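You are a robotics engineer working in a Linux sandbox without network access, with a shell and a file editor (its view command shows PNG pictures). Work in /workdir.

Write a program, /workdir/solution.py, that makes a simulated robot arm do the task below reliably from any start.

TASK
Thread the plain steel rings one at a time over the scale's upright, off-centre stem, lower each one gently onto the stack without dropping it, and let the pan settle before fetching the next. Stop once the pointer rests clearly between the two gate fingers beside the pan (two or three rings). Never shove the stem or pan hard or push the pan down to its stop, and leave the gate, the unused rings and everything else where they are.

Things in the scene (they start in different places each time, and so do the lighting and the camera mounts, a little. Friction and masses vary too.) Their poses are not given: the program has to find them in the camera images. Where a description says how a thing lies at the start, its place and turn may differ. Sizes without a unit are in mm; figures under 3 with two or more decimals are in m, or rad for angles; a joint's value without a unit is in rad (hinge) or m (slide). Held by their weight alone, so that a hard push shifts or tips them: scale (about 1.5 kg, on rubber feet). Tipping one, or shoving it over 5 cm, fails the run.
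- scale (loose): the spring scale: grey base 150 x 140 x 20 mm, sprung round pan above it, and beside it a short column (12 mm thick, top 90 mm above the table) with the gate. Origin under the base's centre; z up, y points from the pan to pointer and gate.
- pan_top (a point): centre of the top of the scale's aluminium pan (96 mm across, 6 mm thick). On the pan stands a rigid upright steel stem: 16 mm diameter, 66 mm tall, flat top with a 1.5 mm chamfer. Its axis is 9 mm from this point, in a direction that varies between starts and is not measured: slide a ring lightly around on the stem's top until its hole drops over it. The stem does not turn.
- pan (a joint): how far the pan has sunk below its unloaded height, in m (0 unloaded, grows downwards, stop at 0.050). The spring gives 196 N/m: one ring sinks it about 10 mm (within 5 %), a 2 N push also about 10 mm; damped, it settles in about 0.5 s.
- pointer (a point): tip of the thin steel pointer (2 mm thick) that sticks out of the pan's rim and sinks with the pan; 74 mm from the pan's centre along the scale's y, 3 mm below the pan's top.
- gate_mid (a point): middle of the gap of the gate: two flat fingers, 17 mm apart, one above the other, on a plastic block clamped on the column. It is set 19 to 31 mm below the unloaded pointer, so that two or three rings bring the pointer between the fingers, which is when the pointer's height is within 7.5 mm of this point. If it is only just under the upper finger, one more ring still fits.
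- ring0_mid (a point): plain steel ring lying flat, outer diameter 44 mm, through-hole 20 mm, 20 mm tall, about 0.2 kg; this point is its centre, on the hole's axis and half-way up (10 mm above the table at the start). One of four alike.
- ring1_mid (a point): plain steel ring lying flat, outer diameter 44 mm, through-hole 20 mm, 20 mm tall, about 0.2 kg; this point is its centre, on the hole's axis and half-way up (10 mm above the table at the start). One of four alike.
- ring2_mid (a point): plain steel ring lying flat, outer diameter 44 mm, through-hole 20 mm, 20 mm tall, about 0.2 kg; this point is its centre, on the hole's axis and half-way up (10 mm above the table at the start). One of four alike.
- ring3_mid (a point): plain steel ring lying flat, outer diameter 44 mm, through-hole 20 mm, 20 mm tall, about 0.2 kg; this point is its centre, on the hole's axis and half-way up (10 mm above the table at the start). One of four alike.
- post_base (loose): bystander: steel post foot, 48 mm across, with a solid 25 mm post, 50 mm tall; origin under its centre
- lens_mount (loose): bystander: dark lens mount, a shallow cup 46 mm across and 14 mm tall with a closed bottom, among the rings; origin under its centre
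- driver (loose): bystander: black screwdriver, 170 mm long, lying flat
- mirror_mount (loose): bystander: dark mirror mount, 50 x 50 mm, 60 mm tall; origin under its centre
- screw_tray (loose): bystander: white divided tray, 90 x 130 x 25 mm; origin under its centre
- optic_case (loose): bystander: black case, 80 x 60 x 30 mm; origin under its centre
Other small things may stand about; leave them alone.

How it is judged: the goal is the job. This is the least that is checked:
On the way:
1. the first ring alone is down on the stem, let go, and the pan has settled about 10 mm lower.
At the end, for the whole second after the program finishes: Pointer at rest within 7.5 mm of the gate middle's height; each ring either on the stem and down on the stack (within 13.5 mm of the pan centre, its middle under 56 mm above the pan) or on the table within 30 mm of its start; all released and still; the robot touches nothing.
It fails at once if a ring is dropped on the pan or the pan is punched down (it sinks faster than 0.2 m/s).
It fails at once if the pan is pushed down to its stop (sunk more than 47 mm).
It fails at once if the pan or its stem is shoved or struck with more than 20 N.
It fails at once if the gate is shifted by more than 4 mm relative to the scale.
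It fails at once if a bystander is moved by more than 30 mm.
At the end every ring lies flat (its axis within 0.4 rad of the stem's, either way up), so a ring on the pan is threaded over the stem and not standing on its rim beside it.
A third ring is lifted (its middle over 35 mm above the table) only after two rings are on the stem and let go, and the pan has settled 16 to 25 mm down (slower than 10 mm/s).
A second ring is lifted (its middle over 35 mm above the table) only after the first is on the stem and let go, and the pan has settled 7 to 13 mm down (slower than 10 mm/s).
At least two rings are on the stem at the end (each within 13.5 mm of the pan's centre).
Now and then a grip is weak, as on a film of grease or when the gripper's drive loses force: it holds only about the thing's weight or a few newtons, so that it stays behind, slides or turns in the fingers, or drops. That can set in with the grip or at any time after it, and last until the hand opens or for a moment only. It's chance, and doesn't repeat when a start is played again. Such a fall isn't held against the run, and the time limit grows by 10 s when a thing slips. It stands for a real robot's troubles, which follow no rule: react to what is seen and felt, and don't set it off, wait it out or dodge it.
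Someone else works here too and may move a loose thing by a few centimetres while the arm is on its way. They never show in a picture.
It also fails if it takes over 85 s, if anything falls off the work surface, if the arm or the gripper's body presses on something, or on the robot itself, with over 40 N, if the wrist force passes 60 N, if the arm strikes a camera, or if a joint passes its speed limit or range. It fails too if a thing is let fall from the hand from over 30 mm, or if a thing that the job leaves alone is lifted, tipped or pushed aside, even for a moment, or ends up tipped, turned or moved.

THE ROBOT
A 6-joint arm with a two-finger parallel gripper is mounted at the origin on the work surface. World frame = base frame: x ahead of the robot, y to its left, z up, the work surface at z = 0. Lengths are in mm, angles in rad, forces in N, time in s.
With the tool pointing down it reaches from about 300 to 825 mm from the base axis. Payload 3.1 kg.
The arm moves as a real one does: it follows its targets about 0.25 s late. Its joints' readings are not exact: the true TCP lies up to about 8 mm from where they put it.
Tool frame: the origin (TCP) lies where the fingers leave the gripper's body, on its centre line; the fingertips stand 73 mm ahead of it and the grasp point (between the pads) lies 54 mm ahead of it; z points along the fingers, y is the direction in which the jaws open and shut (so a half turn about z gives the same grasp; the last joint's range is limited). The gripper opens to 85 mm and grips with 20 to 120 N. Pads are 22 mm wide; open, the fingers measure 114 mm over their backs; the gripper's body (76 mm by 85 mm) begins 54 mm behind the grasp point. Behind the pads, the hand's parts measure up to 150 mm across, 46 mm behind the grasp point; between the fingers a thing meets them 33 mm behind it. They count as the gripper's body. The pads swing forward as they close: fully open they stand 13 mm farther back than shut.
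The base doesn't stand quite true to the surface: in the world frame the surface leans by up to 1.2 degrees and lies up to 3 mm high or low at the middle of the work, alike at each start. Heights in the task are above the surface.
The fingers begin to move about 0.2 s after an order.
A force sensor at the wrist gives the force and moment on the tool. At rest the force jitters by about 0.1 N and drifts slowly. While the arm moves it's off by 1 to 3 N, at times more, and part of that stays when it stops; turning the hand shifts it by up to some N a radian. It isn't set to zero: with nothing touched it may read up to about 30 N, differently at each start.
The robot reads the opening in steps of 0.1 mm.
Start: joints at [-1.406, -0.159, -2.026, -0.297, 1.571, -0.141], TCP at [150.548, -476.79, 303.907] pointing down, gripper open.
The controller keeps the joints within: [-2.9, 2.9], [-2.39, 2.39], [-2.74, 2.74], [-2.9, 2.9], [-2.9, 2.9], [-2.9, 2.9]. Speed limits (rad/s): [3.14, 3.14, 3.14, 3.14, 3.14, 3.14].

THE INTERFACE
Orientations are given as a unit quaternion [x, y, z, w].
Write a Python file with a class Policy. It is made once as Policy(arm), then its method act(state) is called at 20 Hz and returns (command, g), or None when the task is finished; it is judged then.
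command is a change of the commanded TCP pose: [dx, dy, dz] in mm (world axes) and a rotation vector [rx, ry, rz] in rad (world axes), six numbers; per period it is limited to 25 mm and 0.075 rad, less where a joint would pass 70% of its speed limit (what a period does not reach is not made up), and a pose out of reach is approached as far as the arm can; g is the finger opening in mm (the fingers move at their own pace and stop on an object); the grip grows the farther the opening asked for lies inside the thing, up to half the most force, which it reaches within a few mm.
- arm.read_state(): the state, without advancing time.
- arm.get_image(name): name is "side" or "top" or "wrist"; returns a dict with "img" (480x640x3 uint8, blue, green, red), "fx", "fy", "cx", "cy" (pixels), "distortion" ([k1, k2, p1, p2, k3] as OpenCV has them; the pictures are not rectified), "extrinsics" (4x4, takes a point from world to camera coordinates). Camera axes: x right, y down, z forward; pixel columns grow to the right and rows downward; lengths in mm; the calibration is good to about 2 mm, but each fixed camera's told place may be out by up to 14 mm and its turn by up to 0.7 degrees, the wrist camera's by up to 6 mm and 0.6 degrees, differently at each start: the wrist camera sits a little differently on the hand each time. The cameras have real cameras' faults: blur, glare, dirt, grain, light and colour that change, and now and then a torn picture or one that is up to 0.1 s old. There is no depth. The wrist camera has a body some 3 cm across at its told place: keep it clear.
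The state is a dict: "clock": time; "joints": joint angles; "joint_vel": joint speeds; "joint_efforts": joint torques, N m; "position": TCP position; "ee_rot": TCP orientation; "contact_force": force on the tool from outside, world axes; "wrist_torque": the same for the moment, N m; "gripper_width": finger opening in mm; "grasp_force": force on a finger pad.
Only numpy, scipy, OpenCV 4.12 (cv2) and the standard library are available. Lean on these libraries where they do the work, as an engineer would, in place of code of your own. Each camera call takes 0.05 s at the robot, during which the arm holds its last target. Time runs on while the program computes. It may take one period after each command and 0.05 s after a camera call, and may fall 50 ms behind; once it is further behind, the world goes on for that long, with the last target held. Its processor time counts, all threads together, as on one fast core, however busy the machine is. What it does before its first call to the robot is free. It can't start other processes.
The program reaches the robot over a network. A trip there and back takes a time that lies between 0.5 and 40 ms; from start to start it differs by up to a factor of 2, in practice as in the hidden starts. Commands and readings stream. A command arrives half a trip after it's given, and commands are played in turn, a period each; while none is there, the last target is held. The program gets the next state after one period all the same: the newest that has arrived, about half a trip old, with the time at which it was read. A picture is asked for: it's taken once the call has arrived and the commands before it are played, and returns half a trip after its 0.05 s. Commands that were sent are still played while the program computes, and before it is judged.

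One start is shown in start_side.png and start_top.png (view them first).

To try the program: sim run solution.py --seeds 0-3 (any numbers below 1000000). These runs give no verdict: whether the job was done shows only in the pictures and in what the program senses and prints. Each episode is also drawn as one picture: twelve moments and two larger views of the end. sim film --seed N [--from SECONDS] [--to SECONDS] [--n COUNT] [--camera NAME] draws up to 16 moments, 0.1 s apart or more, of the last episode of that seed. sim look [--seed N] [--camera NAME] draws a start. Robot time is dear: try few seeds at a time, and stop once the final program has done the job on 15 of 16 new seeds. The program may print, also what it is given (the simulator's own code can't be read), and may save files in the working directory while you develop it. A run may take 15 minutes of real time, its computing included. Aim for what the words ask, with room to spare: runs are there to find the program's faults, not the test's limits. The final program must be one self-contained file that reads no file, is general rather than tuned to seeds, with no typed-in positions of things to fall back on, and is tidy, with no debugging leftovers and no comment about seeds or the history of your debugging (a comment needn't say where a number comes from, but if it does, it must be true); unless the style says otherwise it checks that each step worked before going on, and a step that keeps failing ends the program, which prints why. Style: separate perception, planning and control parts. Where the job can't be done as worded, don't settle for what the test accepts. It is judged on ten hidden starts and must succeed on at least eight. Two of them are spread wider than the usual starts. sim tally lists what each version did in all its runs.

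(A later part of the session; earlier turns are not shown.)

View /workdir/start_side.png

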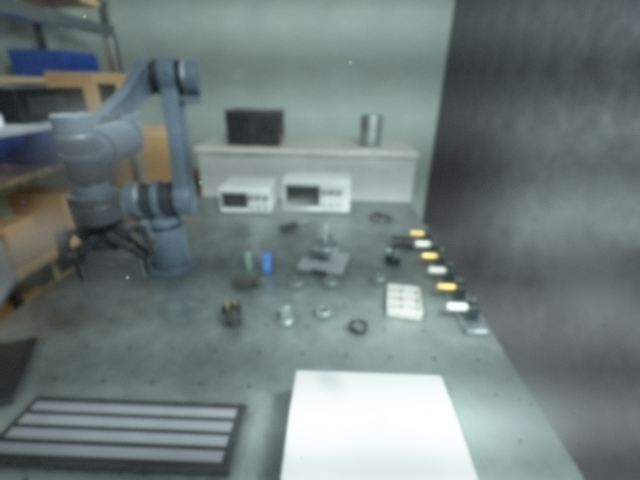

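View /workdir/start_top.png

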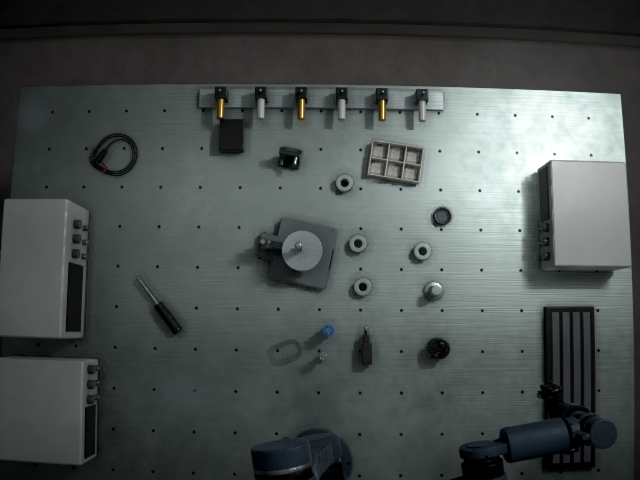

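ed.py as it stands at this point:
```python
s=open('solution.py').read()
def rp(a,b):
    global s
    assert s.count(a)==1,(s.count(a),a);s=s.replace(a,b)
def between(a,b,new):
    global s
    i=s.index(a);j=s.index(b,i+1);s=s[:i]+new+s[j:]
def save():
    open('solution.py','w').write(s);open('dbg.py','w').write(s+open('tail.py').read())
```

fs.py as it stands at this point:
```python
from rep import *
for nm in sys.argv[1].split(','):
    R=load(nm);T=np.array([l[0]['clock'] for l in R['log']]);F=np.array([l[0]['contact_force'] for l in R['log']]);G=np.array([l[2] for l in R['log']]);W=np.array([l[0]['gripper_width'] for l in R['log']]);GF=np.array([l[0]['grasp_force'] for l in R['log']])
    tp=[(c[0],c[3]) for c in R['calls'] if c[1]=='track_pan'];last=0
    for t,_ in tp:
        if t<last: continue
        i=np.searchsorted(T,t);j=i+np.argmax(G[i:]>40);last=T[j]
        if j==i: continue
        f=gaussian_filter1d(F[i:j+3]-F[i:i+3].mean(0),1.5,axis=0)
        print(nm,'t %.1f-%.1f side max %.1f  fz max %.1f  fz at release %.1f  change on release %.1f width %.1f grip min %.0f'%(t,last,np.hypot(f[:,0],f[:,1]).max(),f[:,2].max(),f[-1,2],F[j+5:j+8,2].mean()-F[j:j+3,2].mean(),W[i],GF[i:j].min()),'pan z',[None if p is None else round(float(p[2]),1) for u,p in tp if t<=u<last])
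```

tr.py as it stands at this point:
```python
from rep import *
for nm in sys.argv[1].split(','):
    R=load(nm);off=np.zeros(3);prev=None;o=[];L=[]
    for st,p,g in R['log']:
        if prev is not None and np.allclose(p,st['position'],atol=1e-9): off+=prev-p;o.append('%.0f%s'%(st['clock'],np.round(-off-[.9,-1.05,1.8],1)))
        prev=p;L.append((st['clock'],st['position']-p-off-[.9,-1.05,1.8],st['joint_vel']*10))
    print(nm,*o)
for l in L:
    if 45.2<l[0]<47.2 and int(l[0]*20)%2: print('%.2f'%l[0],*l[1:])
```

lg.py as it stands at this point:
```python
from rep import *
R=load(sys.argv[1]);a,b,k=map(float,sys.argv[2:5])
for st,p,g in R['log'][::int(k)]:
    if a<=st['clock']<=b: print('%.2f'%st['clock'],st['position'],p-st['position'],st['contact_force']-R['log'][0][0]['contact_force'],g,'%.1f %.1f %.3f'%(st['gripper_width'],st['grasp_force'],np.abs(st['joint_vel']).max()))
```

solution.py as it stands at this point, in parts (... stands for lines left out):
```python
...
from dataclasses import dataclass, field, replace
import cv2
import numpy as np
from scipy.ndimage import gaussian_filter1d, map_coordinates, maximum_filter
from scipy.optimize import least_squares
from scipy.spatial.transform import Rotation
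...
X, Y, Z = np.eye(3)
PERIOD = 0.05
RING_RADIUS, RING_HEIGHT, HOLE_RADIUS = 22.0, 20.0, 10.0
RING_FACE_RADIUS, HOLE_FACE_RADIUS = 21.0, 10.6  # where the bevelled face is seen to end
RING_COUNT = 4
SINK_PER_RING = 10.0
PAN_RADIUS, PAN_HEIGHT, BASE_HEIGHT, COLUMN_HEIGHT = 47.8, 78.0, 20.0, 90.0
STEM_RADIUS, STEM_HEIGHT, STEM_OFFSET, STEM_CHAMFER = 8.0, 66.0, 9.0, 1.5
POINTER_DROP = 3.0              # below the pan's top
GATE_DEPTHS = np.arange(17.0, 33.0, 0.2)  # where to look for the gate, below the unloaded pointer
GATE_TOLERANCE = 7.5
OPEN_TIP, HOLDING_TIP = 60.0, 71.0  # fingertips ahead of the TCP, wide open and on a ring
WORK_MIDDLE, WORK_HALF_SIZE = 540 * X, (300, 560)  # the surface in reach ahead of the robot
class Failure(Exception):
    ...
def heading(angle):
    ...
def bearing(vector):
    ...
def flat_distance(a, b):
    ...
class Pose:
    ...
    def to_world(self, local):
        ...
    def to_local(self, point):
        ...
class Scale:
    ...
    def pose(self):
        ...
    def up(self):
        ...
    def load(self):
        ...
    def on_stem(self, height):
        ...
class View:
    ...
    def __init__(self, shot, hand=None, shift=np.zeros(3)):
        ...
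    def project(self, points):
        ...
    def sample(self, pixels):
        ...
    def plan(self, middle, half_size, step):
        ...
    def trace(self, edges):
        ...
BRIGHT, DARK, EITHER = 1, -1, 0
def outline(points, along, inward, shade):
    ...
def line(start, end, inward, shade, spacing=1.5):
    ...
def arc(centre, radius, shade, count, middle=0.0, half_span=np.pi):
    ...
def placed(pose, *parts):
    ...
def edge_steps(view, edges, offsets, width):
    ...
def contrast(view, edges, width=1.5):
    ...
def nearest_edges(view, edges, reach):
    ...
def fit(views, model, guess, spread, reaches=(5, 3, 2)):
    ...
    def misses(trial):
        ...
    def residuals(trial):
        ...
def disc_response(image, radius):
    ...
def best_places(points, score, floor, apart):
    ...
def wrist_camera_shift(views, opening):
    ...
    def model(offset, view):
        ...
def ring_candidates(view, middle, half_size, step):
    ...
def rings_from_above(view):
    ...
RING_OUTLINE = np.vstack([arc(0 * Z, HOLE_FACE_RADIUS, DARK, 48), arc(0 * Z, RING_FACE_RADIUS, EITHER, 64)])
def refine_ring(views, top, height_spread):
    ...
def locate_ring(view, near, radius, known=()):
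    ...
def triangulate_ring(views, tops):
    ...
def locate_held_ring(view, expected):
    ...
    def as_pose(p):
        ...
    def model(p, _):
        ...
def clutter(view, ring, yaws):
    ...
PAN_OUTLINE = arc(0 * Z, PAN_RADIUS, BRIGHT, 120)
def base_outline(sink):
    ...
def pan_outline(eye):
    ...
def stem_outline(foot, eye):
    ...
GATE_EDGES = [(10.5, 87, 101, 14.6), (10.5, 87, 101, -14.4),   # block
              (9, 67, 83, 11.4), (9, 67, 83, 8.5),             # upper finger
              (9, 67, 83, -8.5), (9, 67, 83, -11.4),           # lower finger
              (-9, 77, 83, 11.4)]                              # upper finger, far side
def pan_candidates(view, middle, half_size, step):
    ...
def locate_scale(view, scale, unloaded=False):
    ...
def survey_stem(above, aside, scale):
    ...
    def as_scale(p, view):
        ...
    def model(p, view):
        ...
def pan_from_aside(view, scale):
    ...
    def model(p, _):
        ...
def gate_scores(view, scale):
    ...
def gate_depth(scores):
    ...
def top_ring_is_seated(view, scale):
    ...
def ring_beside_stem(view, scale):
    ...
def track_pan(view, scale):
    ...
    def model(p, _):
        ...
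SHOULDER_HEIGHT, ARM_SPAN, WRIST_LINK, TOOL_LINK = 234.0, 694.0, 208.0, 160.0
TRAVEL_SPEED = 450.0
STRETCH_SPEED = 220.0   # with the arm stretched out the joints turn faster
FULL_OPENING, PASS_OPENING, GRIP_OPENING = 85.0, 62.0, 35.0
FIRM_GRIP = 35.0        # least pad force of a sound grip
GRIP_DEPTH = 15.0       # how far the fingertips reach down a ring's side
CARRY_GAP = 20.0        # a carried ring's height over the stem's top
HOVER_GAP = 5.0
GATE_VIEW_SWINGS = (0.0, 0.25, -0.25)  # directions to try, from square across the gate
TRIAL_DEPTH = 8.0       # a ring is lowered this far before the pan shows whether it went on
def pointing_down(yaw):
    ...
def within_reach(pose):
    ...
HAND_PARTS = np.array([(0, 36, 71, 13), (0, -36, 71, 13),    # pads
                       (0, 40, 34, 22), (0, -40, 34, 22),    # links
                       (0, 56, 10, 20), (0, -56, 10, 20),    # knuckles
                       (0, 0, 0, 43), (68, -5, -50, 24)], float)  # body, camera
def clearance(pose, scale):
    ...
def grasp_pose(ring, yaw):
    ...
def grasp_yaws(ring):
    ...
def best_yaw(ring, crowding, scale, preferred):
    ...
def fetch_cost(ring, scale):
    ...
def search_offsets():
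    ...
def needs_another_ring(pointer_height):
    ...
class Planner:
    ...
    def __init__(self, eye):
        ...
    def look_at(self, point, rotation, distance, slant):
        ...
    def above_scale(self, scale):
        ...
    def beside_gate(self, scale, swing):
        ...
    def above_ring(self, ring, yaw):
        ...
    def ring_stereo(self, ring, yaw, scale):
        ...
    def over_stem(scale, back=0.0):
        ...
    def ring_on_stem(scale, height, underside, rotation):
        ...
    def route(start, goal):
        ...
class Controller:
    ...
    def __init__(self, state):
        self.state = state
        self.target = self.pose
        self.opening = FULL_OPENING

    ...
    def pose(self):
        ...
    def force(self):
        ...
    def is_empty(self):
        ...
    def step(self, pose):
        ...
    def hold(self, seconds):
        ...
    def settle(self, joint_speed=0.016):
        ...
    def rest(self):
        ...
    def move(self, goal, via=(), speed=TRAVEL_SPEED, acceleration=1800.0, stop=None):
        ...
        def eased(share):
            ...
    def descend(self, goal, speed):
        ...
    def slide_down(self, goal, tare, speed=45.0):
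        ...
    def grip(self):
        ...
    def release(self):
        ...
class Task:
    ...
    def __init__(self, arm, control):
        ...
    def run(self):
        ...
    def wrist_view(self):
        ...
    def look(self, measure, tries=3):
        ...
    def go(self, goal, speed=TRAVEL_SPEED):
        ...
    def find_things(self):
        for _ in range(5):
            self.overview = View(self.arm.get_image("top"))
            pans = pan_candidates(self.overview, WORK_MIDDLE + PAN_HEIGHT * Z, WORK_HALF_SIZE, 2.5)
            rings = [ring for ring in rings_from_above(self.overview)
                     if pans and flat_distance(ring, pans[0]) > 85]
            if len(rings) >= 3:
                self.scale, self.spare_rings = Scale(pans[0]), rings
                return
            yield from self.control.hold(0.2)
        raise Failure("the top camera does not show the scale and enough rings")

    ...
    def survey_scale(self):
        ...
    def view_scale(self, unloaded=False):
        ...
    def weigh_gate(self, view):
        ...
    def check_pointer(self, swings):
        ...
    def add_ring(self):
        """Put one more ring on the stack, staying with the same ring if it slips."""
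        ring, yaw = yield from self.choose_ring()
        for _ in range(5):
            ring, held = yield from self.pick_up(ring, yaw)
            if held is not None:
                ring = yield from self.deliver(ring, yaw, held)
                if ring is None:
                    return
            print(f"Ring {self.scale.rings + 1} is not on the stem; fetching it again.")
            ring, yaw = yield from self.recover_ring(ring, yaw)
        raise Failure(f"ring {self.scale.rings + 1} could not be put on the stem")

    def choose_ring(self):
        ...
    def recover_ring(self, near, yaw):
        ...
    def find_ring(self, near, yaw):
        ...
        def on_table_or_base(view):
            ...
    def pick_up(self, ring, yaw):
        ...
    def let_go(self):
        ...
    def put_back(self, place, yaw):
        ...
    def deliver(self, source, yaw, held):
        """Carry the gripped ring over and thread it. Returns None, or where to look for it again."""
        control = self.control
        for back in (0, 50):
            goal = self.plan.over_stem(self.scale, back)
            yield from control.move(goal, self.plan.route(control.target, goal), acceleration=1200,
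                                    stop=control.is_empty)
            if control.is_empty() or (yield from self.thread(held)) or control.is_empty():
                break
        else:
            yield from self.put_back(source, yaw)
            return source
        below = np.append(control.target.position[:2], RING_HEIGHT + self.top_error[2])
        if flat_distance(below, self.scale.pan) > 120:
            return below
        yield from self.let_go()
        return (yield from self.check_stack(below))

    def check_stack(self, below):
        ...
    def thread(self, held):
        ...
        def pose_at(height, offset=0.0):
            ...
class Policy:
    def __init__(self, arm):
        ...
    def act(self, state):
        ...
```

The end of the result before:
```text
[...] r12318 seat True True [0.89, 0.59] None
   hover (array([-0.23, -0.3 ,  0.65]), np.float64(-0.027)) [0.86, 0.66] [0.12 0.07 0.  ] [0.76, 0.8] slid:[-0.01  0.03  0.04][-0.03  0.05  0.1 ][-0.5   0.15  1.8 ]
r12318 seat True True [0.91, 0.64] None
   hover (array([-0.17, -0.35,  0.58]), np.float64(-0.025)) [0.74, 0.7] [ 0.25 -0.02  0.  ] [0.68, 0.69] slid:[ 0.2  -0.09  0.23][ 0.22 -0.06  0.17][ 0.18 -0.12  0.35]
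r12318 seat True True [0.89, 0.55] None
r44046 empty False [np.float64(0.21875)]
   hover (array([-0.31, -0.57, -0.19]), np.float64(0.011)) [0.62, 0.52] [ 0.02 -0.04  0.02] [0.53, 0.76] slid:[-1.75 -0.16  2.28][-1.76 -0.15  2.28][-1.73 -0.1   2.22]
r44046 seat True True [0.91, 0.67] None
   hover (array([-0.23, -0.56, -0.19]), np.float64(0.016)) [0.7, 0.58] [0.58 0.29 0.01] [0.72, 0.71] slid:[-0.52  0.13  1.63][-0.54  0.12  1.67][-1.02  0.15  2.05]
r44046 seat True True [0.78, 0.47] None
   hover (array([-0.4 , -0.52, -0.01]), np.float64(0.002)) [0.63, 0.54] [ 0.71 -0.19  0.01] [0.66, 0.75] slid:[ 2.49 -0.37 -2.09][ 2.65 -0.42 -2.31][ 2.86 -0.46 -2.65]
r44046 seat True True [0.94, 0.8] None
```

```bash
cd /workdir; python3 - <<'E'
from ed import *
rp("np.array([2, 2, 0.05, 0.001])","np.array([2, 2, 0.5, 0.001])")
rp("return support > 0.45 and flat","return support > 0.6 and flat")
rp('''            if control.is_empty() or (yield from self.thread(held)) or control.is_empty():
                break
''','''            threaded = not control.is_empty() and (yield from self.thread(held))
            if threaded or control.is_empty():
                break
''')
rp("self.check_stack(below))","self.check_stack(below, threaded))")
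rp("check_stack(self, below)","check_stack(self, below, threaded)")
rp("stray = ring_beside_stem(view, scale)","stray = None if threaded else ring_beside_stem(view, scale)")
rp("and top_ring_is_seated(view, scale):","and (threaded or top_ring_is_seated(view, scale)):")
rp('''        below = np.append(''','''        if not threaded:
            print("The ring has slipped from the fingers.")
        below = np.append(''')
save()
E
cat > inj.py <<'E'

_Q=Policy;_ros=Planner.ring_on_stem
Planner.ring_on_stem=staticmethod(lambda sc,h,u,r:_ros(sc,h,u+(np.array(AIM) if sc.rings==0 else 0),r))
class Policy(_Q):
    k=0
    def act(s,st):
        r=_Q.act(s,st)
        if r is None: return r
        sc=s.steps.gi_frame.f_locals['self'].scale
        if DROPS and s.k==0 and st['grasp_force']>20 and st['position'][2]>150 and sc.rings==DROPS[0][0] and flat_distance(s.control.target.position,sc.on_stem(66))<DROPS[0][1] and (DROPS[0][1]>10 or flat_distance(st['position'],sc.on_stem(66))<4):
            s.k=5;print('DROP',DROPS.pop(0),st['clock'])
        if s.k: s.k-=1;return r[0],50.
        return r
E
(cat dbg.py inj.py; echo "AIM=[3,-3.3,0];DROPS=[(1,330)]")>f1.py;(cat dbg.py inj.py; echo "AIM=[0,0,0];DROPS=[(0,5),(1,170)]")>f2.py; sim run f1.py --seeds 1; sim run f2.py --seeds 2; python3 fs.py r00322,r89950
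```

```text
seed 1: ran (66.23 s, 0.14 s of it while the program computed)
  peaks (forces smoothed over 0.04 s; joint_speed as a share of its limit): {'wrist_N': 5.26, 'joint_speed': 0.48}
  printed:
    REC r00322
    DROP (1, 330) 34.8167
    The ring has slipped from the fingers.
    Ring 2 is not on the stem; fetching it again.
    Done: 2 rings, pointer +0.9 mm from the gate's middle.
seed 1 drawn, picture: /workdir/pics/film_13_1.png
1 run
seed 2: ran (49.7 s, 0.12 s of it while the program computed)
  peaks (forces smoothed over 0.04 s; joint_speed as a share of its limit): {'wrist_N': 5.12, 'joint_speed': 0.54}
  printed:
    REC r89950
    DROP (0, 5) 16.1167
    The ring has slipped from the fingers.
    DROP (1, 170) 28.2167
    The ring has slipped from the fingers.
    Ring 2 is not on the stem; fetching it again.
    Done: 2 rings, pointer -1.4 mm from the gate's middle.
seed 2 drawn, picture: /workdir/pics/film_14_2.png
1 run
r00322 t 17.2-22.9 side max 4.0  fz max 2.6  fz at release 2.6  change on release -0.2 width 41.8 grip min 61 pan z [71.2, 63.0, 60.6, 62.2, 71.3]
r00322 t 54.7-58.0 side max 0.6  fz max 2.3  fz at release 2.3  change on release -0.3 width 42.1 grip min 61 pan z [61.0, 61.1]
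r89950 t 40.8-44.1 side max 0.5  fz max 2.1  fz at release 2.1  change on release -0.1 width 41.5 grip min 62 pan z [60.4, 60.7]
```

```bash
cd /workdir; python3 rep.py r00322 | cut -c1-175; python3 tr.py r89950,r00322 | grep '^r'; python3 lg.py r00322 9.6 12.6 2 | cut -c1-60
```

View /workdir/pics/film_13_1.png

View /workdir/pics/film_14_2.png

```text
r00322
  0.0 #1 rings_from_above [[460.0, -120.0, 20.0], [496.0, 42.0, 20.0], [538.0, -286.0, 20.0], [524.0, -386.0, 20.0]] []
  4.4 #2 wrist_camera_shift [3.25, -2.32, 1.14] [[1.0, 0.79]]
  4.5 #3 locate_scale pan [462.73 272.43  70.89] yaw 0.47 lean [0. 0.] stem [0. 0.] 0.00 sink 0.0 [[1.0], [0.76]]
  4.6 #4 locate_scale pan [462.72 272.43  70.84] yaw 0.46 lean [0. 0.] stem [0. 0.] 0.00 sink 0.0 [[1.0], [0.81]]
  6.5 #4 survey_stem pan [462.77 272.48  70.56] yaw 0.48 lean [-0.3   0.75] stem [0.01 8.51] 8.51 sink 0.0 [[0.7], [0.84, 0.56]]
  6.7 #5 gate_scores  [[0.7]]
  8.4 #6 locate_ring [505.38, 25.13, 12.56] [[0.98]]
 10.0 #7 locate_ring [506.11, 24.21, 12.56] [[0.86]]
 11.7 #8 locate_ring [505.21, 24.64, 12.56] [[0.89]]
 11.8 #8 triangulate_ring [506.05, 24.44, 14.37] [[0.88, 0.79]]
 16.1 #9 locate_scale pan [462.98 272.24  70.98] yaw 0.45 lean [-0.3   0.75] stem [0.01 8.51] 8.51 sink -0.4 [[0.78], [0.69]]
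 16.2 #10 locate_held_ring held [-0.26  0.07 56.93] exp [-0.87  0.16 56.9 ] fits [array([ 0.61, -0.09,  0.04, -0.  ]), array([ 0.82, -0.07,  0.03, -0.02])] [[0.76], [0.75]]
 17.2 #11 track_pan [463.07, 272.15, 71.16] [[0.75]]
 18.5 #12 track_pan [463.02, 272.09, 63.0] [[0.73]]
 19.0 #13 track_pan [462.98, 272.09, 60.59] [[0.74]]
 19.5 #14 track_pan [463.05, 272.06, 62.18] [[0.76]]
 20.1 #15 track_pan [463.2, 272.07, 71.26] [[0.7]]
 24.9 #16 locate_scale pan [462.56 272.59  60.61] yaw 0.46 lean [-0.3   0.75] stem [0.01 8.51] 8.51 sink 10.0 [[1.0], [0.79]]
 24.9 #17 locate_scale pan [462.58 272.56  60.65] yaw 0.46 lean [-0.3   0.75] stem [0.01 8.51] 8.51 sink 9.9 [[1.0], [0.72]]
 27.7 #18 locate_ring [551.17, -303.7, 12.56] [[1.0]]
 30.0 #19 locate_ring [552.23, -304.6, 12.56] [[0.9]]
 31.2 #20 locate_ring [551.17, -303.98, 12.56] [[0.94]]
 31.3 #20 triangulate_ring [552.16, -304.41, 15.4] [[0.8, 0.88]]
 37.6 #21 locate_scale pan [462.57 272.55  60.61] yaw 0.46 lean [-0.3   0.75] stem [0.01 8.51] 8.51 sink 10.0 [[1.0], [0.83]]
 37.7 #22 locate_scale pan [462.59 272.58  60.63] yaw 0.46 lean [-0.3   0.75] stem [0.01 8.51] 8.51 sink 9.9 [[1.0], [0.78]]
 39.8 #23 locate_ring None [[0.38], [0.22], [0.41]]
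 39.8 #23 locate_ring None [[0.29], [0.21], [0.41]]
 39.9 #24 locate_ring None [[0.38], [0.21], [0.45]]
 39.9 #24 locate_ring None [[0.3]]
 40.0 #25 locate_ring None [[0.38], [0.23], [0.42]]
 40.0 #25 locate_ring None [[0.33], [0.4]]
 43.5 #26 rings_from_above [[408.0, -8.0, 20.0], [460.0, -120.0, 20.0], [524.0, -386.0, 20.0]] []
 46.1 #27 locate_ring [417.7, -26.33, 12.56] [[0.98]]
 47.7 #28 locate_ring [418.5, -27.5, 12.56] [[0.9]]
 49.0 #29 locate_ring [417.56, -26.79, 12.56] [[0.85]]
 49.0 #29 triangulate_ring [418.45, -27.22, 14.51] [[0.82, 0.7]]
 53.5 #30 locate_scale pan [462.89 272.11  60.92] yaw 0.43 lean [-0.3   0.75] stem [0.01 8.51] 8.51 sink 9.6 [[0.8], [0.6]]
 53.6 #31 locate_held_ring held [-0.35  0.11 55.92] exp [-1.26  0.1  56.82] fits [array([ 0.91,  0.  , -0.91, -0.  ]), array([ 1.24,  0.04, -0.92, -0.03])] [[0.8], [0.81]]
 54.7 #32 track_pan [463.0, 272.0, 60.99] [[0.76]]
 56.0 #33 track_pan [463.15, 271.96, 61.09] [[0.69]]
 60.0 #34 locate_scale pan [462.39 272.55  50.98] yaw 0.46 lean [-0.3   0.75] stem [0.01 8.51] 8.51 sink 19.6 [[1.0], [0.83]]
 60.1 #35 locate_scale pan [462.45 272.56  51.02] yaw 0.46 lean [-0.3   0.75] stem [0.01 8.51] 8.51 sink 19.5 [[1.0], [0.82]]
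 62.0 #36 gate_scores  [[0.69]]
 63.5 #37 gate_scores  [[0.58]]
 64.8 #38 gate_scores  [[0.74]]
r89950 4[-0.  0. -0.] 12[-0.   0.9  0.1] 20[-0.  0. -0.]
r00322 4[-0.2  0.3 -0. ]
9.62 [444.5   59.15 146.25] [-0.18 -2.7  -3.68] [-0.06  0.59
9.72 [444.39  58.87 144.55] [-0.08 -2.42 -1.99] [0.46 0.52 0
9.82 [444.41  58.01 143.61] [-0.09 -1.56 -1.05] [0.61 0.44 0
9.92 [444.44  57.24 143.1 ] [-0.12 -0.79 -0.54] [ 0.09  0.58
10.07 [444.47  56.51 142.74] [ 0.06 -0.17 -0.18] [0.48 0.63 
10.17 [444.49  56.28 142.64] [ 8.88 -4.47 -0.07] [0.27 0.64 
10.27 [444.43  55.78 141.6 ] [ 27.11 -13.29   0.96] [0.96 0.
10.37 [447.81  53.54 139.39] [ 43.34 -21.11   3.17] [-0.52  
10.47 [460.68  47.74 141.22] [ 42.99 -21.73   1.34] [0.19 0.
10.57 [476.05  40.21 142.18] [ 29.33 -15.08   0.38] [ 0.5   
10.67 [488.92  33.   142.04] [16.46 -7.87  0.52] [0.08 0.43 
10.77 [496.99  26.31 141.82] [ 8.39 -1.18  0.74] [-0.18  1.1
10.87 [501.4   23.31 142.05] [3.98 1.83 0.51] [-0.5   1.14  
10.97 [503.5   23.79 142.23] [1.88 1.34 0.33] [0.3  0.68 0.5
11.07 [504.58  23.67 142.4 ] [0.8  1.46 0.16] [-0.04  0.68  
11.17 [505.09  23.61 142.48] [0.29 1.52 0.09] [ 0.34  0.42 -
11.27 [505.34  23.59 142.52] [0.04 1.55 0.04] [ 0.29  0.48 -
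11.37 [505.47  23.59 142.54] [-0.09  1.55  0.02] [0.33 0.33 
11.47 [505.5   24.04 142.54] [-0.12  1.09  0.03] [ 0.47  0.4
11.57 [505.51  24.41 142.54] [-0.13  0.72  0.03] [ 0.19  0.3
11.67 [505.52  24.64 142.54] [-0.14  0.49  0.02] [ 0.16  0.2
11.82 [505.52  24.8  142.54] [-0.13  0.32 -1.32] [ 0.31  0.4
11.93 [505.51  24.83 142.4 ] [-0.08  0.25 -5.09] [0.36 0.43 
12.03 [505.28  24.85 141.1 ] [  0.2    0.17 -10.  ] [0.97 0.
12.12 [505.93  24.79 139.17] [ -0.37   0.16 -16.09] [ 0.75  
12.22 [507.43  24.66 136.25] [ -1.78   0.2  -22.44] [0.04 1.
12.32 [507.87  24.63 130.35] [ -2.13   0.13 -26.35] [ 1.14  
12.43 [507.15  24.69 121.6 ] [ -1.32  -0.02 -27.22] [ 0.17 -
12.53 [506.85  24.72 112.33] [ -0.94  -0.13 -26.68] [-0.24
```

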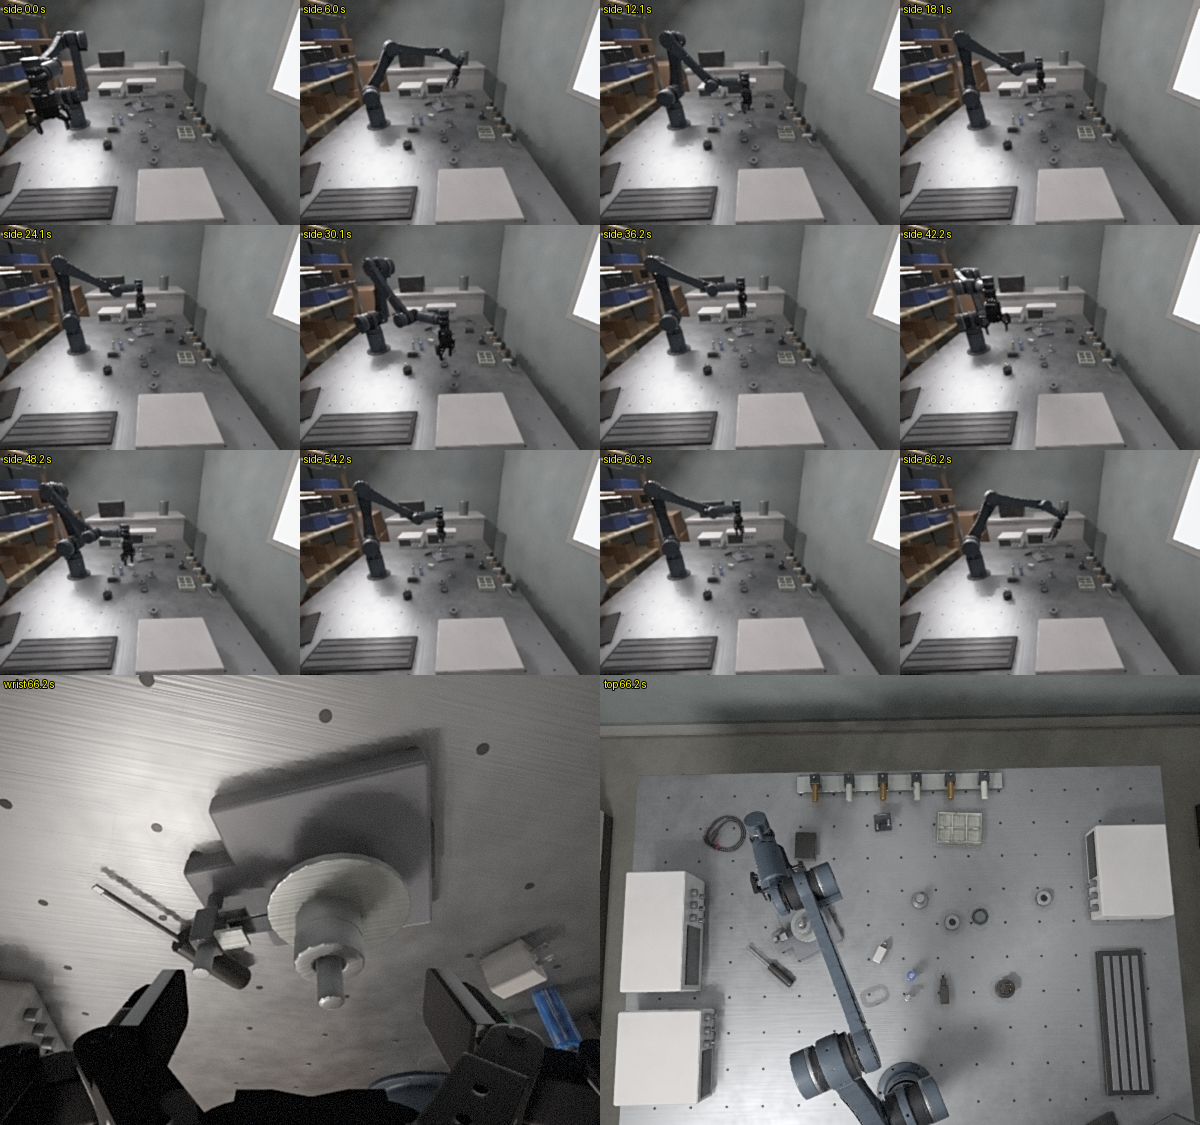

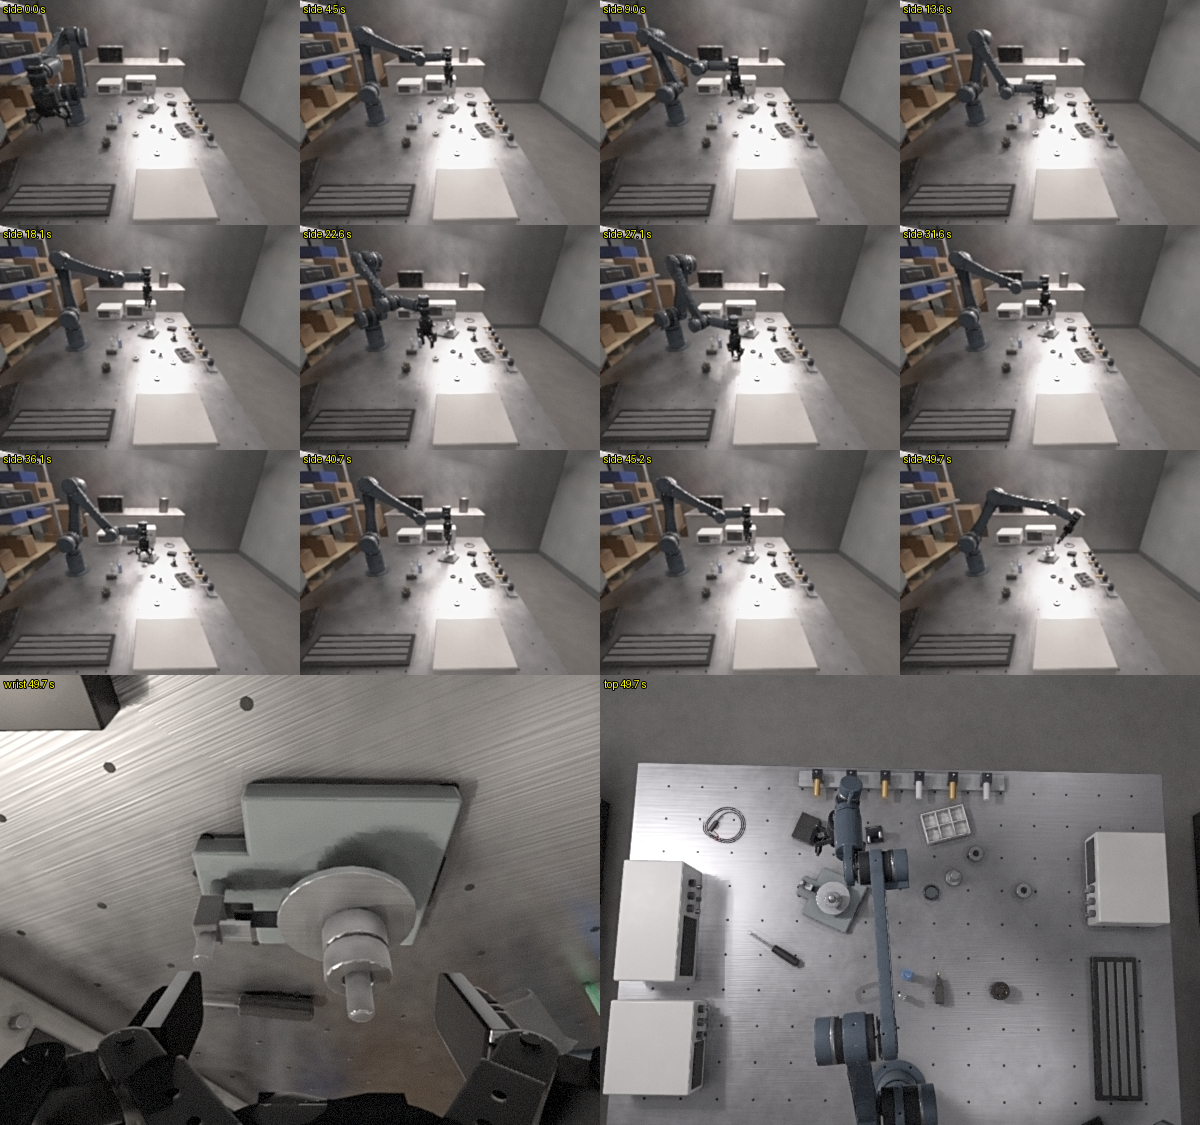

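```bash
cd /workdir; python3 - <<'E'
from ed import *
rp("below = np.append(control.target.position[:2], RING_HEIGHT + self.top_error[2])","ahead = (control.pose.position + control.target.position) / 2  # a falling ring keeps its speed\n        below = np.append(ahead[:2], RING_HEIGHT + self.top_error[2])")
rp("        self.state = state\n        self.target","        self.state = state\n        self.target")
rp('''            if len(rings) >= 3:
''','''            if len(rings) >= needed:
''')
rp('''        for _ in range(5):
            self.overview''','''        """Find the scale and the rings roughly, with the top camera."""
        for needed in (4, 4, 3, 3, 2):
            self.overview''')
save()
E
sed -n '1,45p;330,500p' solution.py; awk 'length>120' solution.py; sim run dbg.py --seeds 100-103 | tee o.txt; N=$(grep -o 'r[0-9]\{5\}' o.txt|paste -sd,); python3 fs.py $N; python3 rep.py $N survey_stem,gate_scores o
```

View /workdir/m.png

```text
"""Thread steel rings over a spring scale's stem until its pointer rests in the gate.

Perception fits outlines of the known parts to the pictures, planning turns the fitted poses
into hand poses, control moves the arm, and the task ties them together. Units: mm, rad, N, s.
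"""
from dataclasses import dataclass, field, replace

import cv2
import numpy as np
from scipy.ndimage import gaussian_filter1d, map_coordinates, maximum_filter
from scipy.optimize import least_squares
from scipy.spatial.transform import Rotation

cv2.setNumThreads(1)

X, Y, Z = np.eye(3)
PERIOD = 0.05

RING_RADIUS, RING_HEIGHT, HOLE_RADIUS = 22.0, 20.0, 10.0
RING_FACE_RADIUS, HOLE_FACE_RADIUS = 21.0, 10.6  # where the bevelled face is seen to end
RING_COUNT = 4
SINK_PER_RING = 10.0
PAN_RADIUS, PAN_HEIGHT, BASE_HEIGHT, COLUMN_HEIGHT = 47.8, 78.0, 20.0, 90.0
STEM_RADIUS, STEM_HEIGHT, STEM_OFFSET, STEM_CHAMFER = 8.0, 66.0, 9.0, 1.5
POINTER_DROP = 3.0              # below the pan's top
GATE_DEPTHS = np.arange(17.0, 33.0, 0.2)  # where to look for the gate, below the unloaded pointer
GATE_TOLERANCE = 7.5
OPEN_TIP, HOLDING_TIP = 60.0, 71.0  # fingertips ahead of the TCP, wide open and on a ring
WORK_MIDDLE, WORK_HALF_SIZE = 540 * X, (300, 560)  # the surface in reach ahead of the robot


class Failure(Exception):
    """The job cannot go on."""


def heading(angle):
    """Horizontal unit vector(s) at the given angle(s) from x."""
    return np.stack([np.cos(angle), np.sin(angle), np.zeros_like(angle)], axis=-1)


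def bearing(vector):
    return np.arctan2(vector[1], vector[0])


def flat_distance(a, b):

    def model(p, _):
        return placed(as_pose(p), visible)

    firm, (firm_support,) = fit([view], model, np.zeros(4), np.array([2, 2, 0.5, 0.001]), (8, 4, 3))
    slips = np.mgrid[-4:5:4, 0:1, -3:13:1.5, -0.3:0.4:0.15].reshape(4, -1).T + firm[1] * np.eye(4)[1]
    guess = max(slips, key=lambda p: contrast(view, model(p, view), 4))
    slid, (slid_support,) = fit([view], model, guess, np.array([3, 2, 3, 0.2]), (8, 4, 3))
    if slid_support > max(firm_support + 0.1, 0.55) and (abs(slid[2]) > 3.5 or abs(slid[3]) > 0.08):
        return as_pose(slid)
    return as_pose(firm) if firm_support > 0.45 else None


def clutter(view, ring, yaws):
    """For each hand yaw, how much lies where the open fingers would stand about the ring, 0 to 1."""
    points, image = view.plan(ring, (85, 85), 1.0)
    image = cv2.GaussianBlur(image, (0, 0), 1.0)
    seen = cv2.erode(np.isfinite(image).astype(np.uint8), np.ones((15, 15)))
    smooth = cv2.medianBlur(np.nan_to_num(image).astype(np.uint8), 13).astype(float)
    busy = seen * np.clip(40 * np.hypot(*np.gradient(np.log(smooth + 20))) - 0.5, 0, 1)
    offsets = points - ring
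    costs = []
    for yaw in yaws:
        along, across = np.abs(offsets @ heading(yaw + np.pi / 2)), np.abs(offsets @ heading(yaw))
        weight = (along > 30) * np.clip((85 - along) / 30, 0, 1) * np.clip((34 - across) / 16, 0, 1)
        costs.append(np.sum(busy * weight) / weight.sum())
    return np.array(costs)


# ---------------------------------------------------------------------------------------------
# Perception: the scale
# ---------------------------------------------------------------------------------------------

PAN_OUTLINE = arc(0 * Z, PAN_RADIUS, BRIGHT, 120)


def base_outline(sink):
    """The base's top, with the tab that carries the column."""
    z = BASE_HEIGHT - 1 - PAN_HEIGHT + sink
    parts = [line([-70, -70, z], [70, -70, z], Y, EITHER, 6),
             line([-24, 109, z], [24, 109, z], -Y, EITHER, 3)]
    for side in (-1, 1):
        parts += [line([75 * side, -65, z], [75 * side, 65, z], -side * X, EITHER, 6),
                  line([34 * side, 70, z], [70 * side, 70, z], -Y, EITHER, 6),
                  line([29 * side, 74, z], [29 * side, 104, z], -side * X, EITHER, 3)]
    return np.vstack(parts)


def pan_outline(eye):
    """The pan's rim and the pointer's long sides as seen from `eye`, in the scale's frame.

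    From low down the near rim is left out, as the pan's side may look like its top.
    """
    low = np.hypot(*eye[:2]) > 0.5 * eye[2]
    parts = [arc(0 * Z, PAN_RADIUS, EITHER, 80, bearing(-eye), 1.95) if low else PAN_OUTLINE]
    for side in (-1, 1):
        z = -POINTER_DROP - np.sign(side * eye[0] - 7.5)
        parts.append(line([7.7 * side, 51, z], [7.7 * side, 62, z], -side * X, DARK, 0.6))
    return np.vstack(parts)


def stem_outline(foot, eye):
    """The stem's top, flanks and foot as seen from `eye`, in the scale's frame."""
    foot = np.append(foot, 0.0)
    facing = bearing(eye - foot)
    parts = [arc(foot + (STEM_HEIGHT - STEM_CHAMFER) * Z, STEM_RADIUS, EITHER, 20, facing + np.pi, 1.6),
             arc(foot + STEM_HEIGHT * Z, STEM_RADIUS - STEM_CHAMFER, EITHER, 20),
             arc(foot, STEM_RADIUS, EITHER, 14, facing, 1.3)]
    for turn in (-np.pi / 2, np.pi / 2):
        out = heading(facing + turn)
        flank = foot + STEM_RADIUS * out
        parts.append(line(flank + 3 * Z, flank + 60 * Z, -out, EITHER, 3))
    return np.vstack(parts)


# The gate's level edges that face a camera on the +x side: x, y from, y to, z about its middle.
GATE_EDGES = [(10.5, 87, 101, 14.6), (10.5, 87, 101, -14.4),   # block
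              (9, 67, 83, 11.4), (9, 67, 83, 8.5),             # upper finger
              (9, 67, 83, -8.5), (9, 67, 83, -11.4),           # lower finger
              (-9, 77, 83, 11.4)]                              # upper finger, far side


def pan_candidates(view, middle, half_size, step):
    points, image = view.plan(middle, half_size, step)
    return best_places(points, disc_response(image, PAN_RADIUS / step), 0.25, int(PAN_RADIUS / step))


def locate_scale(view, scale, unloaded=False):
    """The scale with its pan's place, sink and yaw measured anew, or None.

    An `unloaded` scale is one not yet surveyed: its sink is nil and its yaw may be any.
    """
    lean = scale.pose.rotation
    for place in pan_candidates(view, scale.pan, (130, 130), 2.0)[:2]:
        pan, (support,) = fit([view], lambda p, _: placed(Pose(p, lean), PAN_OUTLINE),
                              place, np.full(3, 10.0), (10, 4, 2))
        if support > 0.45:
            break
    else:
        return None
    scale = replace(scale, pan=pan, sink=0.0 if unloaded else scale.sink + scale.pan[2] - pan[2])
    turn = np.pi if unloaded else 0.6
    base = base_outline(scale.sink)
    body = np.vstack([base, pan_outline(Z)])
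    trials = [replace(scale, yaw=scale.yaw + t) for t in np.arange(-turn, turn, 0.02)]
    scale = max(trials, key=lambda s: contrast(view, placed(s.pose, body), 2.5))
    values, _ = fit([view], lambda p, _: placed(replace(scale, pan=p[:3], yaw=p[3]).pose, base),
                    [*scale.pan, scale.yaw], np.array([1, 1, 1, 0.03]))
    return replace(scale, yaw=values[3])


def survey_stem(above, aside, scale):
    """The unloaded scale with its stem's place and its lean measured in two views, or None."""
    eyes = {view: scale.pose.to_local(view.eye) for view in (above, aside)}
    poses = {above: scale.pose, aside: pan_from_aside(aside, scale)}
    if poses[aside] is None:
        return None
    feet = STEM_OFFSET * heading(np.arange(0, 2 * np.pi, 0.1))[:, :2]
    foot = max(feet, key=lambda f: sum(
        contrast(view, placed(poses[view], stem_outline(f, eyes[view])), 2.5) for view in eyes))
    pans = {view: pan_outline(eye) for view, eye in eyes.items()}

    def as_scale(p, view):
        pan = p[:3] if view is above else p[:3] + p[8:]  # the arm's error differs between the views
        return replace(scale, pan=pan, lean=p[3:5], stem=p[5:7], yaw=p[7], sink=0.0)

    def model(p, view):
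        return placed(as_scale(p, view).pose, pans[view], stem_outline(p[5:7], eyes[view]))

    values, support = fit([above, aside], model,
                          [*scale.pan, *scale.lean, *foot, scale.yaw, *(poses[aside].position - scale.pan)],
                          np.array([3, 3, 3, 0.005, 0.005, 2, 2, 0.02, 1, 1, 1]))
    found = as_scale(values, above)
    if min(support) < 0.5 or abs(np.linalg.norm(found.stem) - STEM_OFFSET) > 1.5:
        return None
    return found


def pan_from_aside(view, scale):
    """The pan's pose as a low view has it, or None."""
    rotation = scale.pose.rotation
    edges = pan_outline(scale.pose.to_local(view.eye))

    def model(p, _):
        return placed(Pose(p, rotation), edges)

    trials = scale.pan + np.mgrid[-6:7:2, -8:9:2].reshape(2, -1).T @ view.axes[:2]
    guess = max(trials, key=lambda p: contrast(view, model(p, view), 2.5))
    pan, (support,) = fit([view], model, guess, np.full(3, 2.0), (4, 2))
    return Pose(pan, rotation) if support > 0.35 else None


def gate_scores(view, scale):
    """For each of GATE_DEPTHS, how well the gate's edges show there in a low view; or None."""
    pose = pan_from_aside(view, scale)
    if pose is None:
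        return None
    side = np.sign(pose.to_local(view.eye)[0])
    image = np.log(view.colour.astype(np.float32) + 15)
    pointer = np.mgrid[-9:10:18, 48:78:29, -5:0:4].reshape(3, -1).T
    cv2.fillConvexPoly(image, cv2.convexHull(view.project(pose.to_world(pointer)).round().astype(np.int32)),
                       (np.nan,) * 3)
    drops = POINTER_DROP + GATE_DEPTHS - scale.sink
    scores = []
    for x, y_from, y_to, z in GATE_EDGES:
        edge = np.linspace([side * x, y_from, z], [side * x, y_to, z], 24)
        points = (edge - drops[:, None, None] * Z).reshape(-1, 3)
        over, under = (cv2.remap(image, view.project(pose.to_world(points + dz * Z))[None].astype(np.float32),
                                 None, cv2.INTER_LINEAR) for dz in (0.7, -0.7))
        steps = np.linalg.norm((over - under).reshape(len(drops), 2, -1, 3).mean(axis=2), axis=-1)
        scores.append(steps / (steps + 0.12))
seed 100: ran (61.5 s, 0.12 s of it while the program computed)
  peaks (forces smoothed over 0.04 s; joint_speed as a share of its limit): {'wrist_N': 4.79, 'joint_speed': 0.47}
  printed:
    REC r81758
    Done: 3 rings, pointer -3.8 mm from the gate's middle.
seed 101: ran (41.51 s, 0.13 s of it while the program computed)
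  peaks (forces smoothed over 0.04 s; joint_speed as a share of its limit): {'wrist_N': 5.09, 'joint_speed': 0.45}
  printed:
    REC r32579
    Done: 2 rings, pointer +0.2 mm from the gate's middle.
seed 102: ran (43.18 s, 0.13 s of it while the program computed)
  peaks (forces smoothed over 0.04 s; joint_speed as a share of its limit): {'wrist_N': 5.51, 'joint_speed': 0.47}; upsets: ['ring0 was moved 26 mm at 2.2 s']
  printed:
    REC r18835
    Done: 2 rings, pointer +4.5 mm from the gate's middle.
seed 103: ran (42.68 s, 0.12 s of it while the program computed)
  peaks (forces smoothed over 0.04 s; joint_speed as a share of its limit): {'wrist_N': 4.73, 'joint_speed': 0.39}; upsets: ['ring0 was moved 18 mm at 10.0 s']
  printed:
    REC r45663
    Done: 2 rings, pointer +3.1 mm from the gate's middle.
seed 100 drawn, picture: /workdir/pics/film_18_100.png
seed 101 drawn, picture: /workdir/pics/film_18_101.png
seed 102 drawn, picture: /workdir/pics/film_18_102.png
seed 103 drawn, picture: /workdir/pics/film_18_103.png
4 run
r81758 t 18.3-22.3 side max 0.6  fz max 2.1  fz at release 2.1  change on release 0.0 width 42.1 grip min 61 pan z [70.8, 71.2]
r81758 t 35.0-38.4 side max 0.7  fz max 2.1  fz at release 2.1  change on release -0.1 width 41.8 grip min 61 pan z [60.6, 61.4]
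r81758 t 53.3-55.9 side max 0.5  fz max 2.0  fz at release 2.0  change on release 0.0 width 42.1 grip min 61 pan z [50.7, 51.2]
r32579 t 15.8-19.8 side max 0.8  fz max 2.1  fz at release 2.1  change on release -0.3 width 41.2 grip min 65 pan z [72.5, 72.9]
r32579 t 32.7-36.0 side max 0.6  fz max 2.2  fz at release 2.2  change on release -0.1 width 41.2 grip min 64 pan z [62.5, 62.6]
r18835 t 18.1-22.1 side max 0.6  fz max 2.0  fz at release 2.0  change on release -0.1 width 41.5 grip min 63 pan z [71.1, 71.4]
r18835 t 34.3-37.6 side max 0.6  fz max 2.4  fz at release 2.4  change on release -0.1 width 42.2 grip min 61 pan z [60.9, 61.4]
r45663 t 16.7-20.7 side max 0.7  fz max 2.3  fz at release 2.3  change on release -0.3 width 42.1 grip min 61 pan z [69.5, 71.5]
r45663 t 33.9-37.2 side max 0.8  fz max 2.3  fz at release 2.3  change on release -0.3 width 41.9 grip min 61 pan z [61.2, 61.2]
r81758
  7.8 #4 survey_stem pan [487.58 218.13  70.17] yaw -0.45 lean [-0.05  1.2 ] stem [-9.38  2.07] 9.61 sink 0.0 [[0.87], [0.92, 0.85]]
  7.9 #5 gate_scores  [[0.87]]
      depth 26.4 peak/median 1.49 peak/other 1.26
 42.6 #24 gate_scores  [[0.64]]
      depth 25.6 peak/median 1.07 peak/other 1.03
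 60.1 #34 gate_scores  [[0.68]]
      depth 25.0 peak/median 1.54 peak/other 1.43
r32579
  6.0 #4 survey_stem pan [458.23  69.74  71.33] yaw 0.11 lean [0.   1.31] stem [2.44 8.55] 8.89 sink 0.0 [[0.91], [0.88, 0.82]]
  6.2 #5 gate_scores  [[0.93]]
      depth 21.2 peak/median 1.48 peak/other 1.12
 40.1 #24 gate_scores  [[0.86]]
      depth 20.0 peak/median 1.62 peak/other 1.58
r18835
  6.3 #4 survey_stem pan [543.35 150.25  70.19] yaw -0.18 lean [-0.11  1.13] stem [-8.11  4.77] 9.41 sink 0.0 [[0.91], [0.79, 0.84]]
  6.5 #5 gate_scores  [[0.91]]
      depth 25.0 peak/median 1.44 peak/other 1.31
 41.8 #24 gate_scores  [[0.85]]
      depth 24.2 peak/median 1.40 peak/other 1.32
r45663
  5.8 #4 survey_stem pan [484.17  62.1   71.08] yaw 0.37 lean [-0.18  1.44] stem [6.82 5.17] 8.56 sink 0.0 [[0.92], [0.87, 0.83]]
  6.0 #5 gate_scores  [[0.93]]
      depth 23.2 peak/median 1.43 peak/other 1.25
 41.3 #24 gate_scores  [[0.91]]
      depth 23.0 peak/median 1.44 peak/other 1.37
```

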